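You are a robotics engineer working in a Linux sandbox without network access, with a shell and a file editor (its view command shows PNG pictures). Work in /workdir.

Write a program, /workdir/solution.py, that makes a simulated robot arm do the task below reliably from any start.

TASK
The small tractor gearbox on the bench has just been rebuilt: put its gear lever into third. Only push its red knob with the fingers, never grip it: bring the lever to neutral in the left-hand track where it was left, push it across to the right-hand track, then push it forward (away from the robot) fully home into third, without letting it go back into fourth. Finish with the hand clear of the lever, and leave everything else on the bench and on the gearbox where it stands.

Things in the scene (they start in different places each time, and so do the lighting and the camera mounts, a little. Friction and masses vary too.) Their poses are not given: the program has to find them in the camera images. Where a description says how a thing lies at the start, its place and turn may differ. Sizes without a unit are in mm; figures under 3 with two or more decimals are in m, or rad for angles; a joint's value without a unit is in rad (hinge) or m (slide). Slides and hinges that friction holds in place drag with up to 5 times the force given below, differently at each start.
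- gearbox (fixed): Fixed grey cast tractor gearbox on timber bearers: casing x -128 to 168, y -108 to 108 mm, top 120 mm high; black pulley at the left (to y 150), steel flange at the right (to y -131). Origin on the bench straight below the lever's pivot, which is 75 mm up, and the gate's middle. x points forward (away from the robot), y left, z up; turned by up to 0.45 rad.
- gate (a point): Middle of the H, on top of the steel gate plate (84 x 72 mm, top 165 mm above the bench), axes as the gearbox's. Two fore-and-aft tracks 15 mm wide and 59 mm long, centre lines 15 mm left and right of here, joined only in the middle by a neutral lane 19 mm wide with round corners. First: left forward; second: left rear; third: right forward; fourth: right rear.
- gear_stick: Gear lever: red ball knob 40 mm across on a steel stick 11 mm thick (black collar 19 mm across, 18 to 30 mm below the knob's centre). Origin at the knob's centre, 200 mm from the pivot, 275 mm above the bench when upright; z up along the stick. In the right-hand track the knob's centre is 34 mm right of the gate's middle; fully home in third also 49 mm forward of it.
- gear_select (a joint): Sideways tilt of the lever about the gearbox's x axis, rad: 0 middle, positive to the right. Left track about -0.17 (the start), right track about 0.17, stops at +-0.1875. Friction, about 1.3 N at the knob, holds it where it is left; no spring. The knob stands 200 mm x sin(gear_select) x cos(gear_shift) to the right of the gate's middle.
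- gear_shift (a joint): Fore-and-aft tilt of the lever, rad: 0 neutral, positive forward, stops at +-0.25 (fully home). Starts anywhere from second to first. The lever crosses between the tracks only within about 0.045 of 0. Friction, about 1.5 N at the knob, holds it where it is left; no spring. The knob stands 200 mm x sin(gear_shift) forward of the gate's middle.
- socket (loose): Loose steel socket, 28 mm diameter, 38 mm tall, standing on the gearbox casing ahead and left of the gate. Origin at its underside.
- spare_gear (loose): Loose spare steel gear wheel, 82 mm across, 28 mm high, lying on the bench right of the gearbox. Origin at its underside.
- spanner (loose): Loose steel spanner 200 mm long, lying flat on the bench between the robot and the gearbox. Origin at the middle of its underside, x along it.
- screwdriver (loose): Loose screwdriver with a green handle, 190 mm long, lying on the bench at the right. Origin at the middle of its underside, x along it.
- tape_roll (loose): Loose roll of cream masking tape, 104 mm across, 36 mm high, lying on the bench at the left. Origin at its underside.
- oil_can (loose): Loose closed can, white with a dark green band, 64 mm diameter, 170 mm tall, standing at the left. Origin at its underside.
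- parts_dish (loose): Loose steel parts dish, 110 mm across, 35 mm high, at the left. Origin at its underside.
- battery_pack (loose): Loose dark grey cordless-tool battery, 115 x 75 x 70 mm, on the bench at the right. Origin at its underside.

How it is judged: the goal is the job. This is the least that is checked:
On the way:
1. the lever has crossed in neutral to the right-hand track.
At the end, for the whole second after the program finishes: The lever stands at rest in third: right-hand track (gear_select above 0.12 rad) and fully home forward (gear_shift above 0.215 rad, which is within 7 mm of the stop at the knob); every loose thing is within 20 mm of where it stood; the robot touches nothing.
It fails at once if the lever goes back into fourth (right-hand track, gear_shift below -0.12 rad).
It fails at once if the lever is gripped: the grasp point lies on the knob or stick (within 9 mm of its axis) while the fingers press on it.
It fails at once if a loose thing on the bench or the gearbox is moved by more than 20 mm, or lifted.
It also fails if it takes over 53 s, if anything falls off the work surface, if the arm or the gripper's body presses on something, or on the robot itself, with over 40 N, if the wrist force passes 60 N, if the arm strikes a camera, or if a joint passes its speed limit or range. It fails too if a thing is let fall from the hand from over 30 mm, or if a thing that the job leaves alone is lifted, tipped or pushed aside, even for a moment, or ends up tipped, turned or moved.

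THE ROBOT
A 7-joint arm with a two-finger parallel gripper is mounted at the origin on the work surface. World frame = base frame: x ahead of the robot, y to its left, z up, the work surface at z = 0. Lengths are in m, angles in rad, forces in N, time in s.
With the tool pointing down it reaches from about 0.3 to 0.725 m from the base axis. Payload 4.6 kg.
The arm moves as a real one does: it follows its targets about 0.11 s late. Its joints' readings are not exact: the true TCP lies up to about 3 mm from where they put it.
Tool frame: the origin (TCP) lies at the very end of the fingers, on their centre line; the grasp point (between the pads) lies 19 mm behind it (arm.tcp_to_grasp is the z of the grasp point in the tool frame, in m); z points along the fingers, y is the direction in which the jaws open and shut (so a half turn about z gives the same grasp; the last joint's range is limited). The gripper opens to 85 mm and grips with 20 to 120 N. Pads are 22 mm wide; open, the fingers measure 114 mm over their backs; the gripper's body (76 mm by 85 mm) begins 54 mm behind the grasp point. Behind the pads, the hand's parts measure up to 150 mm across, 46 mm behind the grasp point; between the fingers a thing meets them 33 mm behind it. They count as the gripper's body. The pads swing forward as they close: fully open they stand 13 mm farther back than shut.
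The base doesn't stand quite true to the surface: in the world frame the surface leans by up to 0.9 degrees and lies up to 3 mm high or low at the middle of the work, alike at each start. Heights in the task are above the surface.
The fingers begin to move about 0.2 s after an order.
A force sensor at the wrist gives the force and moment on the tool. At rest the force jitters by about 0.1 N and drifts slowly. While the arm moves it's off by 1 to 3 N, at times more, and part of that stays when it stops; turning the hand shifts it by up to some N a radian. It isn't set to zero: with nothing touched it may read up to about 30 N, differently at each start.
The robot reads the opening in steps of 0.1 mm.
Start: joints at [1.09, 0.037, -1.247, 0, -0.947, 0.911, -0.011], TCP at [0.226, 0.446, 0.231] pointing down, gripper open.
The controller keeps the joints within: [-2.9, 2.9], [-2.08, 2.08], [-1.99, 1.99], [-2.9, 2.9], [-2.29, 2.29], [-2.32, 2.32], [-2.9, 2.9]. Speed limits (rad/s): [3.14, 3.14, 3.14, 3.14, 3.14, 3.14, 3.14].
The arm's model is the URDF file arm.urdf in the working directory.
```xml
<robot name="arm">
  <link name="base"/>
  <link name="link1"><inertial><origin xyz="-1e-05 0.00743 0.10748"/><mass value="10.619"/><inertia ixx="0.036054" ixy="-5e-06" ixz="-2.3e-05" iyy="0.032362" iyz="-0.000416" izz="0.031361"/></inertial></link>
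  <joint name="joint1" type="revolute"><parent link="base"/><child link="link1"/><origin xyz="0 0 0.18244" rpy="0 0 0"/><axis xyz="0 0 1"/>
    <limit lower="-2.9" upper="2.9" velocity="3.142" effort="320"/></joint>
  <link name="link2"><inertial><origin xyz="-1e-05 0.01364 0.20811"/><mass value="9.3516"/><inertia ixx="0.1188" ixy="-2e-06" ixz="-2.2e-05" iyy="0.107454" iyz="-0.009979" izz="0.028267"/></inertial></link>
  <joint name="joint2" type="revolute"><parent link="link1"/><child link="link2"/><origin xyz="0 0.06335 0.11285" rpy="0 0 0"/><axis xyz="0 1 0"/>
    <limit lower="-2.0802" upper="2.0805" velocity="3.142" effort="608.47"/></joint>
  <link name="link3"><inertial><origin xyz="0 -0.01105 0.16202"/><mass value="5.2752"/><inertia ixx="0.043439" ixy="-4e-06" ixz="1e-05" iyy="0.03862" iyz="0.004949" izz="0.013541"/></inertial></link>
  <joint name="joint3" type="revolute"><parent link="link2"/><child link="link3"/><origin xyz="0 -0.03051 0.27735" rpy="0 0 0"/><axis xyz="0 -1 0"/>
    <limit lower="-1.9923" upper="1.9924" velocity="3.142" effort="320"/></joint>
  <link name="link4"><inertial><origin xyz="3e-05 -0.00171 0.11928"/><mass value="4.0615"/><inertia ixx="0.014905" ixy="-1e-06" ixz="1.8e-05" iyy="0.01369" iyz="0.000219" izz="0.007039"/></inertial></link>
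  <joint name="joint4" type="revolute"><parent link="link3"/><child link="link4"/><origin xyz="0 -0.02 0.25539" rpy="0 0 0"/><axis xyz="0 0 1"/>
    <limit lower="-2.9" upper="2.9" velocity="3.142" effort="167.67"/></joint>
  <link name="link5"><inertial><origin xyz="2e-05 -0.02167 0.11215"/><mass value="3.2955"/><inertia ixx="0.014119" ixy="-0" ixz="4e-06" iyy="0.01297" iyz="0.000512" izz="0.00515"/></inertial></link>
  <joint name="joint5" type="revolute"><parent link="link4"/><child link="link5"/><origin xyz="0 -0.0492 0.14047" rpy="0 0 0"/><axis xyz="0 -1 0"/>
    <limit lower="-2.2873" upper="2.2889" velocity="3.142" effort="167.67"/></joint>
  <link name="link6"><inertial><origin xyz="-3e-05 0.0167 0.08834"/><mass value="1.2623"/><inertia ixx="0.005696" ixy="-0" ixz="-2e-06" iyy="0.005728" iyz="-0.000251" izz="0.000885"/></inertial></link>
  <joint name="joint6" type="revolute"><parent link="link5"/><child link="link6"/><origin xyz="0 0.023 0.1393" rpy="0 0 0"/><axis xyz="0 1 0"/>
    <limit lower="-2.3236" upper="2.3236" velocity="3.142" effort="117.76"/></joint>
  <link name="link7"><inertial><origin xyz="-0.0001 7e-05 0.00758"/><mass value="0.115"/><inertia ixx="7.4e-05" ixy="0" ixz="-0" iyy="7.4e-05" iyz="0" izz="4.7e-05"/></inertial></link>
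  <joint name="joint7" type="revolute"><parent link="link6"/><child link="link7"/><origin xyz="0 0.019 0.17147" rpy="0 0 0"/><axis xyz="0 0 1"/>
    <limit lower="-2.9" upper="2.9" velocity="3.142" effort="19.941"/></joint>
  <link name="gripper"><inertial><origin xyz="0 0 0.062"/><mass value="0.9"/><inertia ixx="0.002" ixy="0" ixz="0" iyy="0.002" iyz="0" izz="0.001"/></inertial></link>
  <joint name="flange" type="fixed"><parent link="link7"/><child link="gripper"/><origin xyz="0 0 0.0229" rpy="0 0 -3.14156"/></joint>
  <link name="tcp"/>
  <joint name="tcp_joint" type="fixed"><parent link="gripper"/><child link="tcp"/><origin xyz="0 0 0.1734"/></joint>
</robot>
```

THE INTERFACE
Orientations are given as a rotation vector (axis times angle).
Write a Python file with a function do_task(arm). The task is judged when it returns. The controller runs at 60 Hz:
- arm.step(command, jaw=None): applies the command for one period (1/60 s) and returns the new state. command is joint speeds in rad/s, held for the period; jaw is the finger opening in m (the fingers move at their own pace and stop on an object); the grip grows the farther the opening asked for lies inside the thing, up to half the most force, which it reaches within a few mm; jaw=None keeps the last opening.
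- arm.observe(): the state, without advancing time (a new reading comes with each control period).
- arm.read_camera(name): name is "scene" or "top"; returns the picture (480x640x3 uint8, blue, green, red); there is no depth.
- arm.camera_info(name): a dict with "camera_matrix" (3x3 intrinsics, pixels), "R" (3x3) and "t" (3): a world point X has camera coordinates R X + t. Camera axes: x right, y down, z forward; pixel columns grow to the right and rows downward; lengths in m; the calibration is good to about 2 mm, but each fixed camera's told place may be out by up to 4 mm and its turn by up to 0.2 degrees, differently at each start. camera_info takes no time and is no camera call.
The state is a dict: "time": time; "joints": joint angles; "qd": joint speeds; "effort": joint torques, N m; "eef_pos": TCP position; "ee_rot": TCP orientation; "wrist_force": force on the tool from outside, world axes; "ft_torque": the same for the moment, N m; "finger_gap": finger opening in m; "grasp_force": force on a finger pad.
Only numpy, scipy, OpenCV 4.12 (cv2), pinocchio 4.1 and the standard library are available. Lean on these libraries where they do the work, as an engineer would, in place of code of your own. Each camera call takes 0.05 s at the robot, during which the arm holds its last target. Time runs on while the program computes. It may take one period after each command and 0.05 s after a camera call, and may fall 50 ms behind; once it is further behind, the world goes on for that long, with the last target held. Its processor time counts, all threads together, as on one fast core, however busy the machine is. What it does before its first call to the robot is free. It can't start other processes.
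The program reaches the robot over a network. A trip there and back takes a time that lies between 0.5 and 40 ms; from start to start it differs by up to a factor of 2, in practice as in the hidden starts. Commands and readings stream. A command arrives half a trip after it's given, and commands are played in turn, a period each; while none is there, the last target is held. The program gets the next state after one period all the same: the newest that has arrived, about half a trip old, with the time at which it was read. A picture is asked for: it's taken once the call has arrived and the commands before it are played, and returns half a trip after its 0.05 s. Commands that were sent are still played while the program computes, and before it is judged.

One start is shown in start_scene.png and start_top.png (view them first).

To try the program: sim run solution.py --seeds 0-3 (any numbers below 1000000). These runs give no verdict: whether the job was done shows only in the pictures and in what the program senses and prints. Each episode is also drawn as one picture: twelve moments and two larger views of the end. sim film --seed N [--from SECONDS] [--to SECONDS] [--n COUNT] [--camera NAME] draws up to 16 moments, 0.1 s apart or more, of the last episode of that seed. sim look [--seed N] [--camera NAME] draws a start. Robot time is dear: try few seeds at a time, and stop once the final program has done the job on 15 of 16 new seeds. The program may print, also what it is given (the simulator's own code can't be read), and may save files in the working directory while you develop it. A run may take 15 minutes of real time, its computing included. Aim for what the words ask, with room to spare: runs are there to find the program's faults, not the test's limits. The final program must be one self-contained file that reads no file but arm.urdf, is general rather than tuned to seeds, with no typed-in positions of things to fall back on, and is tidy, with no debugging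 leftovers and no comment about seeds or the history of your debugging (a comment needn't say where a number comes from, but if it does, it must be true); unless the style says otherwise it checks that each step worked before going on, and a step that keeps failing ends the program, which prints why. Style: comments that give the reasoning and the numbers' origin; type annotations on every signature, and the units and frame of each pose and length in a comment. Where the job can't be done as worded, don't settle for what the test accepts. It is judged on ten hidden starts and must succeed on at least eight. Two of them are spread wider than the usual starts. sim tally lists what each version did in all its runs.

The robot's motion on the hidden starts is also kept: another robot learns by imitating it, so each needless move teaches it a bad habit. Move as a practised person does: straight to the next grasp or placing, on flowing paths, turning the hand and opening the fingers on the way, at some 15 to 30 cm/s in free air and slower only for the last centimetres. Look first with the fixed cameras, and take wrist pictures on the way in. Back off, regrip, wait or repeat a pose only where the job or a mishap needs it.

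View /workdir/start_scene.png

View /workdir/start_top.png

```bash
cd /workdir; ls -la; sim --help; cat arm.urdf | head -50; nproc
```

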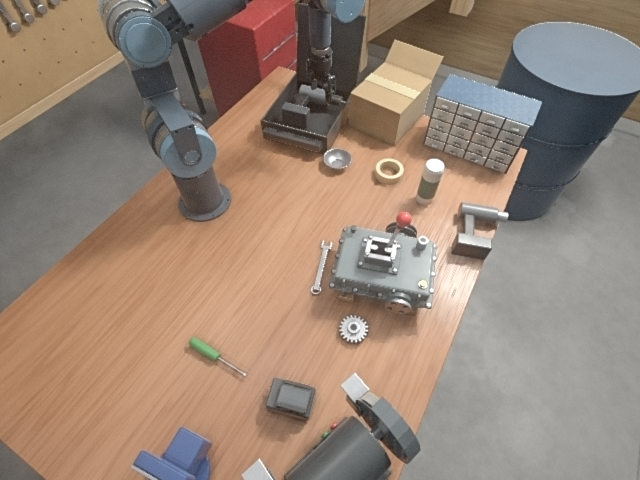

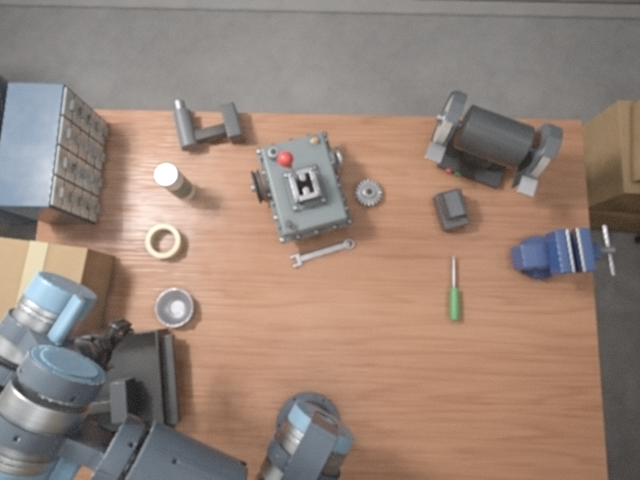

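```text
total 820
drwxr-xr-x  3 agent agent   4096 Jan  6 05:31 .
drwxr-xr-x 23 root  root    4096 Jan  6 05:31 ..
-rw-r--r--  1 agent agent   3485 Jan  1  1970 arm.urdf
drwxr-xr-x  2 agent agent   4096 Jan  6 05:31 pics
-rw-r--r--  1 agent agent 429244 Jan  1  1970 start_scene.png
-rw-r--r--  1 agent agent 391099 Jan  1  1970 start_top.png
usage: sim [-h] {run,look,film,tally} ...

positional arguments:
  {run,look,film,tally}

options:
  -h, --help            show this help message and exit
<robot name="arm">
  <link name="base"/>
  <link name="link1"><inertial><origin xyz="-1e-05 0.00743 0.10748"/><mass value="10.619"/><inertia ixx="0.036054" ixy="-5e-06" ixz="-2.3e-05" iyy="0.032362" iyz="-0.000416" izz="0.031361"/></inertial></link>
  <joint name="joint1" type="revolute"><parent link="base"/><child link="link1"/><origin xyz="0 0 0.18244" rpy="0 0 0"/><axis xyz="0 0 1"/>
    <limit lower="-2.9" upper="2.9" velocity="3.142" effort="320"/></joint>
  <link name="link2"><inertial><origin xyz="-1e-05 0.01364 0.20811"/><mass value="9.3516"/><inertia ixx="0.1188" ixy="-2e-06" ixz="-2.2e-05" iyy="0.107454" iyz="-0.009979" izz="0.028267"/></inertial></link>
  <joint name="joint2" type="revolute"><parent link="link1"/><child link="link2"/><origin xyz="0 0.06335 0.11285" rpy="0 0 0"/><axis xyz="0 1 0"/>
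    <limit lower="-2.0802" upper="2.0805" velocity="3.142" effort="608.47"/></joint>
  <link name="link3"><inertial><origin xyz="0 -0.01105 0.16202"/><mass value="5.2752"/><inertia ixx="0.043439" ixy="-4e-06" ixz="1e-05" iyy="0.03862" iyz="0.004949" izz="0.013541"/></inertial></link>
  <joint name="joint3" type="revolute"><parent link="link2"/><child link="link3"/><origin xyz="0 -0.03051 0.27735" rpy="0 0 0"/><axis xyz="0 -1 0"/>
    <limit lower="-1.9923" upper="1.9924" velocity="3.142" effort="320"/></joint>
  <link name="link4"><inertial><origin xyz="3e-05 -0.00171 0.11928"/><mass value="4.0615"/><inertia ixx="0.014905" ixy="-1e-06" ixz="1.8e-05" iyy="0.01369" iyz="0.000219" izz="0.007039"/></inertial></link>
  <joint name="joint4" type="revolute"><parent link="link3"/><child link="link4"/><origin xyz="0 -0.02 0.25539" rpy="0 0 0"/><axis xyz="0 0 1"/>
    <limit lower="-2.9" upper="2.9" velocity="3.142" effort="167.67"/></joint>
  <link name="link5"><inertial><origin xyz="2e-05 -0.02167 0.11215"/><mass value="3.2955"/><inertia ixx="0.014119" ixy="-0" ixz="4e-06" iyy="0.01297" iyz="0.000512" izz="0.00515"/></inertial></link>
  <joint name="joint5" type="revolute"><parent link="link4"/><child link="link5"/><origin xyz="0 -0.0492 0.14047" rpy="0 0 0"/><axis xyz="0 -1 0"/>
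    <limit lower="-2.2873" upper="2.2889" velocity="3.142" effort="167.67"/></joint>
  <link name="link6"><inertial><origin xyz="-3e-05 0.0167 0.08834"/><mass value="1.2623"/><inertia ixx="0.005696" ixy="-0" ixz="-2e-06" iyy="0.005728" iyz="-0.000251" izz="0.000885"/></inertial></link>
  <joint name="joint6" type="revolute"><parent link="link5"/><child link="link6"/><origin xyz="0 0.023 0.1393" rpy="0 0 0"/><axis xyz="0 1 0"/>
    <limit lower="-2.3236" upper="2.3236" velocity="3.142" effort="117.76"/></joint>
  <link name="link7"><inertial><origin xyz="-0.0001 7e-05 0.00758"/><mass value="0.115"/><inertia ixx="7.4e-05" ixy="0" ixz="-0" iyy="7.4e-05" iyz="0" izz="4.7e-05"/></inertial></link>
  <joint name="joint7" type="revolute"><parent link="link6"/><child link="link7"/><origin xyz="0 0.019 0.17147" rpy="0 0 0"/><axis xyz="0 0 1"/>
    <limit lower="-2.9" upper="2.9" velocity="3.142" effort="19.941"/></joint>
  <link name="gripper"><inertial><origin xyz="0 0 0.062"/><mass value="0.9"/><inertia ixx="0.002" ixy="0" ixz="0" iyy="0.002" iyz="0" izz="0.001"/></inertial></link>
  <joint name="flange" type="fixed"><parent link="link7"/><child link="gripper"/><origin xyz="0 0 0.0229" rpy="0 0 -3.14156"/></joint>
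  <link name="tcp"/>
  <joint name="tcp_joint" type="fixed"><parent link="gripper"/><child link="tcp"/><origin xyz="0 0 0.1734"/></joint>
</robot>4
```

```bash
cd /workdir; sim run --help; sim look --help; sim film --help; ls pics; cat > probe.py <<'E'
import numpy as np, cv2, pickle, time, os
def do_task(arm):
    s=arm.observe()
    d={'s':s}
    for n in('scene','top'):
        d[n]=[arm.read_camera(n) for _ in range(2)]; d[n+'_i']=arm.camera_info(n)
    os.makedirs('data',exist_ok=True)
    k=len(os.listdir('data'))
    pickle.dump(d,open(f'data/{time.time_ns()}.pkl','wb'))
    print(s,d['scene_i'],d['top_i'],[x for x in dir(arm) if x[0]!='_'], arm.tcp_to_grasp)
E
sim look --seed 1; ls pics
```

```text
usage: sim run [-h] [--seeds SEEDS] [--film] program

positional arguments:
  program

options:
  -h, --help     show this help message and exit
  --seeds SEEDS
  --film
usage: sim look [-h] [--seed SEED] [--camera CAMERA]

options:
  -h, --help       show this help message and exit
  --seed SEED
  --camera CAMERA
usage: sim film [-h] [--seed SEED] [--from START] [--to STOP] [--n N]
                [--camera CAMERA]

options:
  -h, --help       show this help message and exit
  --seed SEED
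  --from START
  --to STOP
  --n N
  --camera CAMERA
picture: /workdir/pics/look_1.png
look_1.png
```

View /workdir/pics/look_1.png

```bash
cd /workdir; time sim run probe.py --seeds 0-7; ls data pics
```

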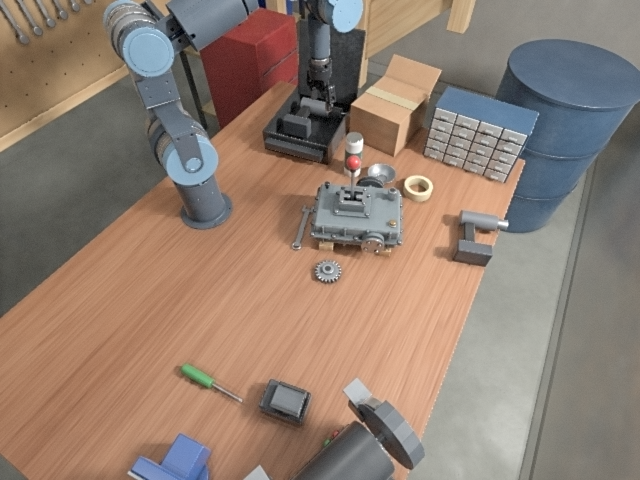

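```text
seed 0: ran (1.5 s)
  peaks (forces smoothed over 0.04 s; joint_speed as a share of its limit): {'wrist_N': 0.05, 'joint_speed': 0.0}
  printed:
    {'time': 0.0, 'joints': array([ 1.08968390e+00,  3.71680446e-02, -1.24699583e+00,  6.82722020e-05,
           -9.47192915e-01,  9.10646635e-01, -1.12620471e-02]), 'qd': array([-2.04330204e-03, -8.92294485e-04, -9.67735113e-04, -4.48137430e-05,
            5.39029822e-04,  2.39323534e-03,  2.21207384e-04]), 'effort': array([-6.10271887e-01, -4.99890299e+01,  5.26349546e+01, -3.10050700e+00,
            7.25024466e+00, -3.77731466e-02,  4.83109105e-02]), 'eef_pos': array([0.22629135, 0.44574339, 0.23112816]), 'ee_rot': array([ 2.67738788e+00,  1.64323644e+00, -6.06464228e-04]), 'wrist_force': array([ 2.33574109,  4.38847633, -7.34426635]), 'ft_torque': array([ 0.09895812, -0.1322362 , -0.04898834]), 'grasp_force': 0.0, 'finger_gap': 0.085371} {'camera_matrix': array([[379.34261913,   0.        , 327.51198222],
           [  0.        , 379.34261913, 239.46645407],
           [  0.        ,   0.        ,   1.        ]]), 'R': array([[ 0.86313089,  0.50480733, -0.01321457],
           [ 0.40787458, -0.71234417, -0.57114281],
           [-0.2977304 ,  0.48758111, -0.82074434]]), 't': array([-0.4319832 , -0.1286642 ,  1.39732519])} {'camera_matrix': array([[430.29667308,   0.        , 320.7741907 ],
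           [  0.        , 430.29667308, 245.0755786 ],
           [  0.        ,   0.        ,   1.        ]]), 'R': array([[-0.00583285, -0.99996265,  0.00637749],
           [-0.98827057,  0.00479116, -0.15263786],
           [ 0.15260161, -0.007193  , -0.98826161]]), 't': array([-0.02947526,  0.54448772,  1.22852319])} ['Unreachable', 'camera_info', 'observe', 'read_camera', 'step', 'tcp_to_grasp'] -0.0187
seed 1: ran (1.5 s)
  peaks (forces smoothed over 0.04 s; joint_speed as a share of its limit): {'wrist_N': 0.05, 'joint_speed': 0.0}
  printed:
    {'time': 0.0, 'joints': array([ 1.08970846e+00,  3.71905497e-02, -1.24703007e+00,  4.38286155e-05,
           -9.47185978e-01,  9.10711589e-01, -1.13105853e-02]), 'qd': array([-0.0017601 , -0.00017306,  0.00272721,  0.00163061,  0.00078213,
            0.00092318,  0.00077606]), 'effort': array([-6.03243276e-01, -4.99367304e+01,  5.26600969e+01, -3.03825025e+00,
            7.29683243e+00, -1.76864584e-02,  4.74920403e-02]), 'eef_pos': array([0.2262748 , 0.4457136 , 0.23110109]), 'ee_rot': array([ 2.67726612e+00,  1.64328367e+00, -7.42231208e-04]), 'wrist_force': array([ 0.62566329, -4.25554444, -1.89575784]), 'ft_torque': array([-0.04178446,  0.0125262 , -0.05474982]), 'grasp_force': 0.0, 'finger_gap': 0.085371} {'camera_matrix': array([[379.34261913,   0.        , 327.51198222],
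           [  0.        , 379.34261913, 239.46645407],
           [  0.        ,   0.        ,   1.        ]]), 'R': array([[ 0.87021947,  0.49260216, -0.00782196],
           [ 0.38880255, -0.69642725, -0.60317631],
           [-0.30257338,  0.52185457, -0.79756953]]), 't': array([-0.44111243, -0.1075271 ,  1.37865831])} {'camera_matrix': array([[430.29667308,   0.        , 320.7741907 ],
           [  0.        , 430.29667308, 245.0755786 ],
           [  0.        ,   0.        ,   1.        ]]), 'R': array([[-0.01996814, -0.99979921,  0.00167553],
           [-0.98676618,  0.01943806, -0.16098033],
           [ 0.16091544, -0.00486784, -0.98695619]]), 't': array([-0.00883517,  0.54406041,  1.24889048])} ['Unreachable', 'camera_info', 'observe', 'read_camera', 'step', 'tcp_to_grasp'] -0.0187
seed 2: ran (1.5 s)
  peaks (forces smoothed over 0.04 s; joint_speed as a share of its limit): {'wrist_N': 0.05, 'joint_speed': 0.0}
  printed:
    {'time': 0.0, 'joints': array([ 1.08974151e+00,  3.71913902e-02, -1.24701428e+00,  6.59822154e-05,
           -9.47212695e-01,  9.10731290e-01, -1.12942197e-02]), 'qd': array([ 1.10065168e-03,  5.99655217e-04,  1.79680874e-03, -1.45671544e-03,
            5.43057100e-04, -6.49997686e-05,  1.77397142e-04]), 'effort': array([-6.11215391e-01, -4.99847354e+01,  5.25819311e+01, -3.10107747e+00,
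            7.26457268e+00, -3.42236511e-02, -8.25931262e-03]), 'eef_pos': array([0.22624445, 0.44571346, 0.23110532]), 'ee_rot': array([ 2.67724900e+00,  1.64331548e+00, -8.01767848e-04]), 'wrist_force': array([-0.17553867, -1.5625276 , -6.32178058]), 'ft_torque': array([ 0.06574233,  0.08352048, -0.02349813]), 'grasp_force': 0.0, 'finger_gap': 0.085371} {'camera_matrix': array([[379.34261913,   0.        , 327.51198222],
           [  0.        , 379.34261913, 239.46645407],
           [  0.        ,   0.        ,   1.        ]]), 'R': array([[ 0.86207561,  0.50602894, -0.0275746 ],
           [ 0.40344323, -0.71820325, -0.56693708],
           [-0.30669074,  0.47761785, -0.82329945]]), 't': array([-0.43476276, -0.14453639,  1.39567409])} {'camera_matrix': array([[430.29667308,   0.        , 320.7741907 ],
           [  0.        , 430.29667308, 245.0755786 ],
           [  0.        ,   0.        ,   1.        ]]), 'R': array([[ 0.01513624, -0.99937024,  0.03209402],
           [-0.98770626, -0.01993871, -0.15504448],
           [ 0.15558675, -0.02935267, -0.98738604]]), 't': array([-0.04309879,  0.5464125 ,  1.25276943])} ['Unreachable', 'camera_info', 'observe', 'read_camera', 'step', 'tcp_to_grasp'] -0.0187
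seed 3: ran (1.5 s)
  peaks (forces smoothed over 0.04 s; joint_speed as a share of its limit): {'wrist_N': 0.05, 'joint_speed': 0.0}
  printed:
    {'time': 0.0, 'joints': array([ 1.08971769e+00,  3.71869717e-02, -1.24703881e+00,  6.31915106e-05,
           -9.47152927e-01,  9.10698650e-01, -1.12864763e-02]), 'qd': array([ 8.97306448e-05,  9.81882363e-04,  2.53999151e-04, -1.00579501e-03,
           -3.95226833e-04, -1.72524781e-03, -7.51610245e-05]), 'effort': array([-5.58117724e-01, -4.99624017e+01,  5.26092361e+01, -3.14884017e+00,
            7.26321299e+00, -3.86768467e-03,  5.84071783e-02]), 'eef_pos': array([0.22627056, 0.44573496, 0.2311021 ]), 'ee_rot': array([ 2.67730529e+00,  1.64329040e+00, -7.02174686e-04]), 'wrist_force': array([2.0932394 , 0.04324603, 0.29639088]), 'ft_torque': array([ 0.00067787, -0.03072669, -0.01706299]), 'grasp_force': 0.0, 'finger_gap': 0.085371} {'camera_matrix': array([[379.34261913,   0.        , 327.51198222],
           [  0.        , 379.34261913, 239.46645407],
           [  0.        ,   0.        ,   1.        ]]), 'R': array([[ 0.85976164,  0.51043138, -0.01642355],
           [ 0.40966973, -0.70852851, -0.57459382],
           [-0.30492728,  0.48728549, -0.81827392]]), 't': array([-0.43276967, -0.14647304,  1.40248176])} {'camera_matrix': array([[430.29667308,   0.        , 320.7741907 ],
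           [  0.        , 430.29667308, 245.0755786 ],
           [  0.        ,   0.        ,   1.        ]]), 'R': array([[ 0.02305706, -0.999726  , -0.00403749],
           [-0.99172024, -0.02236172, -0.12645518],
           [ 0.12633024,  0.00691974, -0.99196411]]), 't': array([-0.01524255,  0.52293143,  1.26842871])} ['Unreachable', 'camera_info', 'observe', 'read_camera', 'step', 'tcp_to_grasp'] -0.0187
seed 4: ran (1.5 s)
  peaks (forces smoothed over 0.04 s; joint_speed as a share of its limit): {'wrist_N': 0.05, 'joint_speed': 0.0}
  printed:
    {'time': 0.0, 'joints': array([ 1.08971424e+00,  3.71915835e-02, -1.24702121e+00,  8.28820423e-05,
           -9.47180855e-01,  9.10696976e-01, -1.13397658e-02]), 'qd': array([-6.66569029e-04, -9.50239497e-04, -2.52921046e-04,  4.11939044e-04,
            3.47549564e-04, -9.34815886e-04, -8.01824242e-05]), 'effort': array([-5.92446792e-01, -5.00270617e+01,  5.25901241e+01, -3.09148634e+00,
            7.23942128e+00,  3.46276312e-02, -2.09288700e-02]), 'eef_pos': array([0.22626106, 0.44573284, 0.2311052 ]), 'ee_rot': array([ 2.67726777e+00,  1.64336949e+00, -7.35307093e-04]), 'wrist_force': array([-5.26819086, -0.48761758, -1.5665346 ]), 'ft_torque': array([ 0.00994157,  0.15824386, -0.05300153]), 'grasp_force': 0.0, 'finger_gap': 0.085371} {'camera_matrix': array([[379.34261913,   0.        , 327.51198222],
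           [  0.        , 379.34261913, 239.46645407],
           [  0.        ,   0.        ,   1.        ]]), 'R': array([[ 0.85019582,  0.52606617, -0.02052911],
           [ 0.41424621, -0.69252669, -0.59059873],
           [-0.32491097,  0.49362047, -0.80670422]]), 't': array([-0.42300186, -0.10699892,  1.39588539])} {'camera_matrix': array([[430.29667308,   0.        , 320.7741907 ],
           [  0.        , 430.29667308, 245.0755786 ],
           [  0.        ,   0.        ,   1.        ]]), 'R': array([[ 0.01301829, -0.99987343, -0.00914573],
           [-0.98659972, -0.01135668, -0.1627637 ],
           [ 0.16263924,  0.01114207, -0.98662269]]), 't': array([-0.01838604,  0.54719705,  1.25236567])} ['Unreachable', 'camera_info', 'observe', 'read_camera', 'step', 'tcp_to_grasp'] -0.0187
seed 5: ran (1.5 s)
  peaks (forces smoothed over 0.04 s; joint_speed as a share of its limit): {'wrist_N': 0.05, 'joint_speed': 0.0}
  printed:
    {'time': 0.0, 'joints': array([ 1.08971954e+00,  3.71655449e-02, -1.24702760e+00,  2.57428613e-05,
           -9.47176190e-01,  9.10666120e-01, -1.13472035e-02]), 'qd': array([-1.05653512e-03, -1.80694906e-03,  1.22512001e-03, -7.50043117e-05,
            4.58437846e-04, -2.98947162e-03, -1.20304492e-03]), 'effort': array([-5.70632785e-01, -5.00397644e+01,  5.26380575e+01, -3.17291334e+00,
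            7.22998370e+00, -4.72121574e-02,  6.96535627e-02]), 'eef_pos': array([0.22628823, 0.4457331 , 0.23111599]), 'ee_rot': array([ 2.67725467e+00,  1.64335513e+00, -6.16738316e-04]), 'wrist_force': array([ 0.96228722, -5.14646592, -1.02145615]), 'ft_torque': array([-0.31149218, -0.09858913,  0.21442617]), 'grasp_force': 0.0, 'finger_gap': 0.085371} {'camera_matrix': array([[379.34261913,   0.        , 327.51198222],
           [  0.        , 379.34261913, 239.46645407],
           [  0.        ,   0.        ,   1.        ]]), 'R': array([[ 0.86781162,  0.49689008, -0.00180193],
           [ 0.40322453, -0.70633591, -0.58180715],
           [-0.29036697,  0.50417242, -0.81332478]]), 't': array([-0.45031795, -0.12942564,  1.3899251 ])} {'camera_matrix': array([[430.29667308,   0.        , 320.7741907 ],
           [  0.        , 430.29667308, 245.0755786 ],
           [  0.        ,   0.        ,   1.        ]]), 'R': array([[-0.01448512, -0.99967031,  0.02120051],
           [-0.98889441,  0.01118606, -0.14819823],
           [ 0.14791222, -0.02311173, -0.98873041]]), 't': array([-0.02368288,  0.53504655,  1.24561902])} ['Unreachable', 'camera_info', 'observe', 'read_camera', 'step', 'tcp_to_grasp'] -0.0187
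seed 6: ran (1.5 s)
  peaks (forces smoothed over 0.04 s; joint_speed as a share of its limit): {'wrist_N': 0.05, 'joint_speed': 0.0}
  printed:
    {'time': 0.0, 'joints': array([ 1.08968169e+00,  3.71615115e-02, -1.24702849e+00,  5.26564356e-05,
           -9.47220856e-01,  9.10727052e-01, -1.13047153e-02]), 'qd': array([ 2.10525705e-05, -1.10185121e-03,  1.81715799e-05,  5.55190514e-04,
           -1.04912687e-06, -1.05313861e-03,  1.03224220e-04]), 'effort': array([-5.48094242e-01, -4.99394405e+01,  5.26371865e+01, -3.09112496e+00,
            7.20687387e+00, -7.41560302e-03,  1.09775201e-02]), 'eef_pos': array([0.22627425, 0.44569254, 0.23111249]), 'ee_rot': array([ 2.67728844e+00,  1.64324184e+00, -7.75635185e-04]), 'wrist_force': array([-2.24915014,  5.87196318,  0.64532108]), 'ft_torque': array([0.15574101, 0.05786738, 0.01715354]), 'grasp_force': 0.0, 'finger_gap': 0.085371} {'camera_matrix': array([[379.34261913,   0.        , 327.51198222],
           [  0.        , 379.34261913, 239.46645407],
           [  0.        ,   0.        ,   1.        ]]), 'R': array([[ 0.86822879,  0.49604797, -0.01073226],
           [ 0.39695828, -0.70744453, -0.5847618 ],
           [-0.29766237,  0.50344677, -0.81113406]]), 't': array([-0.44108623, -0.11215742,  1.39411603])} {'camera_matrix': array([[430.29667308,   0.        , 320.7741907 ],
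           [  0.        , 430.29667308, 245.0755786 ],
           [  0.        ,   0.        ,   1.        ]]), 'R': array([[ 0.01191604, -0.99990808,  0.00646848],
           [-0.9906681 , -0.01268382, -0.13570498],
           [ 0.13577455, -0.00479105, -0.99072818]]), 't': array([-0.04028956,  0.54681649,  1.24922088])} ['Unreachable', 'camera_info', 'observe', 'read_camera', 'step', 'tcp_to_grasp'] -0.0187
seed 7: ran (1.5 s)
  peaks (forces smoothed over 0.04 s; joint_speed as a share of its limit): {'wrist_N': 0.05, 'joint_speed': 0.0}
  printed:
    {'time': 0.0, 'joints': array([ 1.08969069e+00,  3.71924211e-02, -1.24703372e+00,  1.63124554e-05,
           -9.47180657e-01,  9.10674072e-01, -1.13060061e-02]), 'qd': array([-1.89510105e-05,  7.97837894e-05,  2.22550289e-03, -1.15473905e-03,
            3.18440194e-04,  2.10802853e-04, -8.05424726e-04]), 'effort': array([-5.02958416e-01, -5.00210003e+01,  5.25502043e+01, -3.04272724e+00,
            7.23557592e+00, -9.40004841e-02,  5.21548161e-02]), 'eef_pos': array([0.22630092, 0.44571676, 0.23109914]), 'ee_rot': array([ 2.67728792e+00,  1.64324153e+00, -6.70646531e-04]), 'wrist_force': array([ 1.24038794, -4.11796789,  0.44399641]), 'ft_torque': array([-0.09243867, -0.02453387,  0.00348854]), 'grasp_force': 0.0, 'finger_gap': 0.085371} {'camera_matrix': array([[379.34261913,   0.        , 327.51198222],
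           [  0.        , 379.34261913, 239.46645407],
           [  0.        ,   0.        ,   1.        ]]), 'R': array([[ 0.88682618,  0.46102516, -0.03154582],
           [ 0.358243  , -0.72902423, -0.58325434],
           [-0.29189259,  0.50594414, -0.81167681]]), 't': array([-0.44401035, -0.11697981,  1.37032901])} {'camera_matrix': array([[430.29667308,   0.        , 320.7741907 ],
           [  0.        , 430.29667308, 245.0755786 ],
           [  0.        ,   0.        ,   1.        ]]), 'R': array([[ 0.02846439, -0.99956312, -0.00795865],
           [-0.98618293, -0.02678171, -0.16348077],
           [ 0.16319621,  0.01250206, -0.98651442]]), 't': array([-0.02085862,  0.54076266,  1.23214761])} ['Unreachable', 'camera_info', 'observe', 'read_camera', 'step', 'tcp_to_grasp'] -0.0187
8 run
data:
1799213520381203523.pkl
1799213521672993967.pkl
1799213522085083912.pkl
1799213522098863591.pkl
1799213525295169168.pkl
1799213526782835012.pkl
1799213526850552570.pkl
1799213527021833163.pkl

pics:
look_1.png

real	0m10.332s
user	0m0.030s
sys	0m0.003s
```

```bash
cd /workdir; cat > crops.py <<'E'
import numpy as np, cv2, pickle, glob
def proj(i,X):
    p=i['camera_matrix']@(i['R']@X+i['t']); return p[:2]/p[2]
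def red(im):
    b,g,r=[im[...,k].astype(float) for k in range(3)]
    return ((r>1.9*g)&(r>1.7*b)&(r>80)).astype(np.uint8)
rows={'top':[],'scene':[]}
for f in sorted(glob.glob('data/*.pkl'))[:8]:
    d=pickle.load(open(f,'rb'))
    n,l,st,c=cv2.connectedComponentsWithStats(red(d['top'][0]))
    k=1+np.argmax(st[1:,4]); i=d['top_i']
    o=-i['R'].T@i['t']; v=i['R'].T@np.linalg.inv(i['camera_matrix'])@np.r_[c[k],1]; X=o+v*(0.272-o[2])/v[2]
    print(X, st[k], np.abs(d['top'][0].astype(float)-d['top'][1]).mean())
    for n in rows:
        p=proj(d[n+'_i'],X*[1,1,0]+[0,-.03,.16]).astype(int)
        rows[n].append(cv2.resize(d[n][0][p[1]-65:p[1]+65,p[0]-65:p[0]+65],None,fx=3.7,fy=3.7,interpolation=cv2.INTER_CUBIC))
for n in rows: cv2.imwrite(f'pics/c_{n}.png',np.vstack([np.hstack(rows[n][:4]),np.hstack(rows[n][4:])]))
E
python3 crops.py
```

View /workdir/pics/c_top.png

View /workdir/pics/c_scene.png

```text
[0.47033417 0.21529408 0.272     ] [220 256  12  11  96] 1.9323546006944445
[ 0.58007956 -0.04569837  0.272     ] [333 205  10  12  84] 1.869181857638889
[0.59275112 0.05333349 0.272     ] [281 205  10  13  87] 1.8675043402777778
[ 0.61139779 -0.06070428  0.272     ] [330 200  10  12  79] 2.020629340277778
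[ 0.56157368 -0.04426537  0.272     ] [328 219  11  12  95] 1.8867914496527778
[0.53353953 0.17479621 0.272     ] [233 226  12  12  90] 1.971316189236111
[0.64971626 0.08926001 0.272     ] [267 186  11  11  72] 1.876865234375
[0.63755241 0.16296793 0.272     ] [249 185   9  11  77] 1.8253548177083334
```

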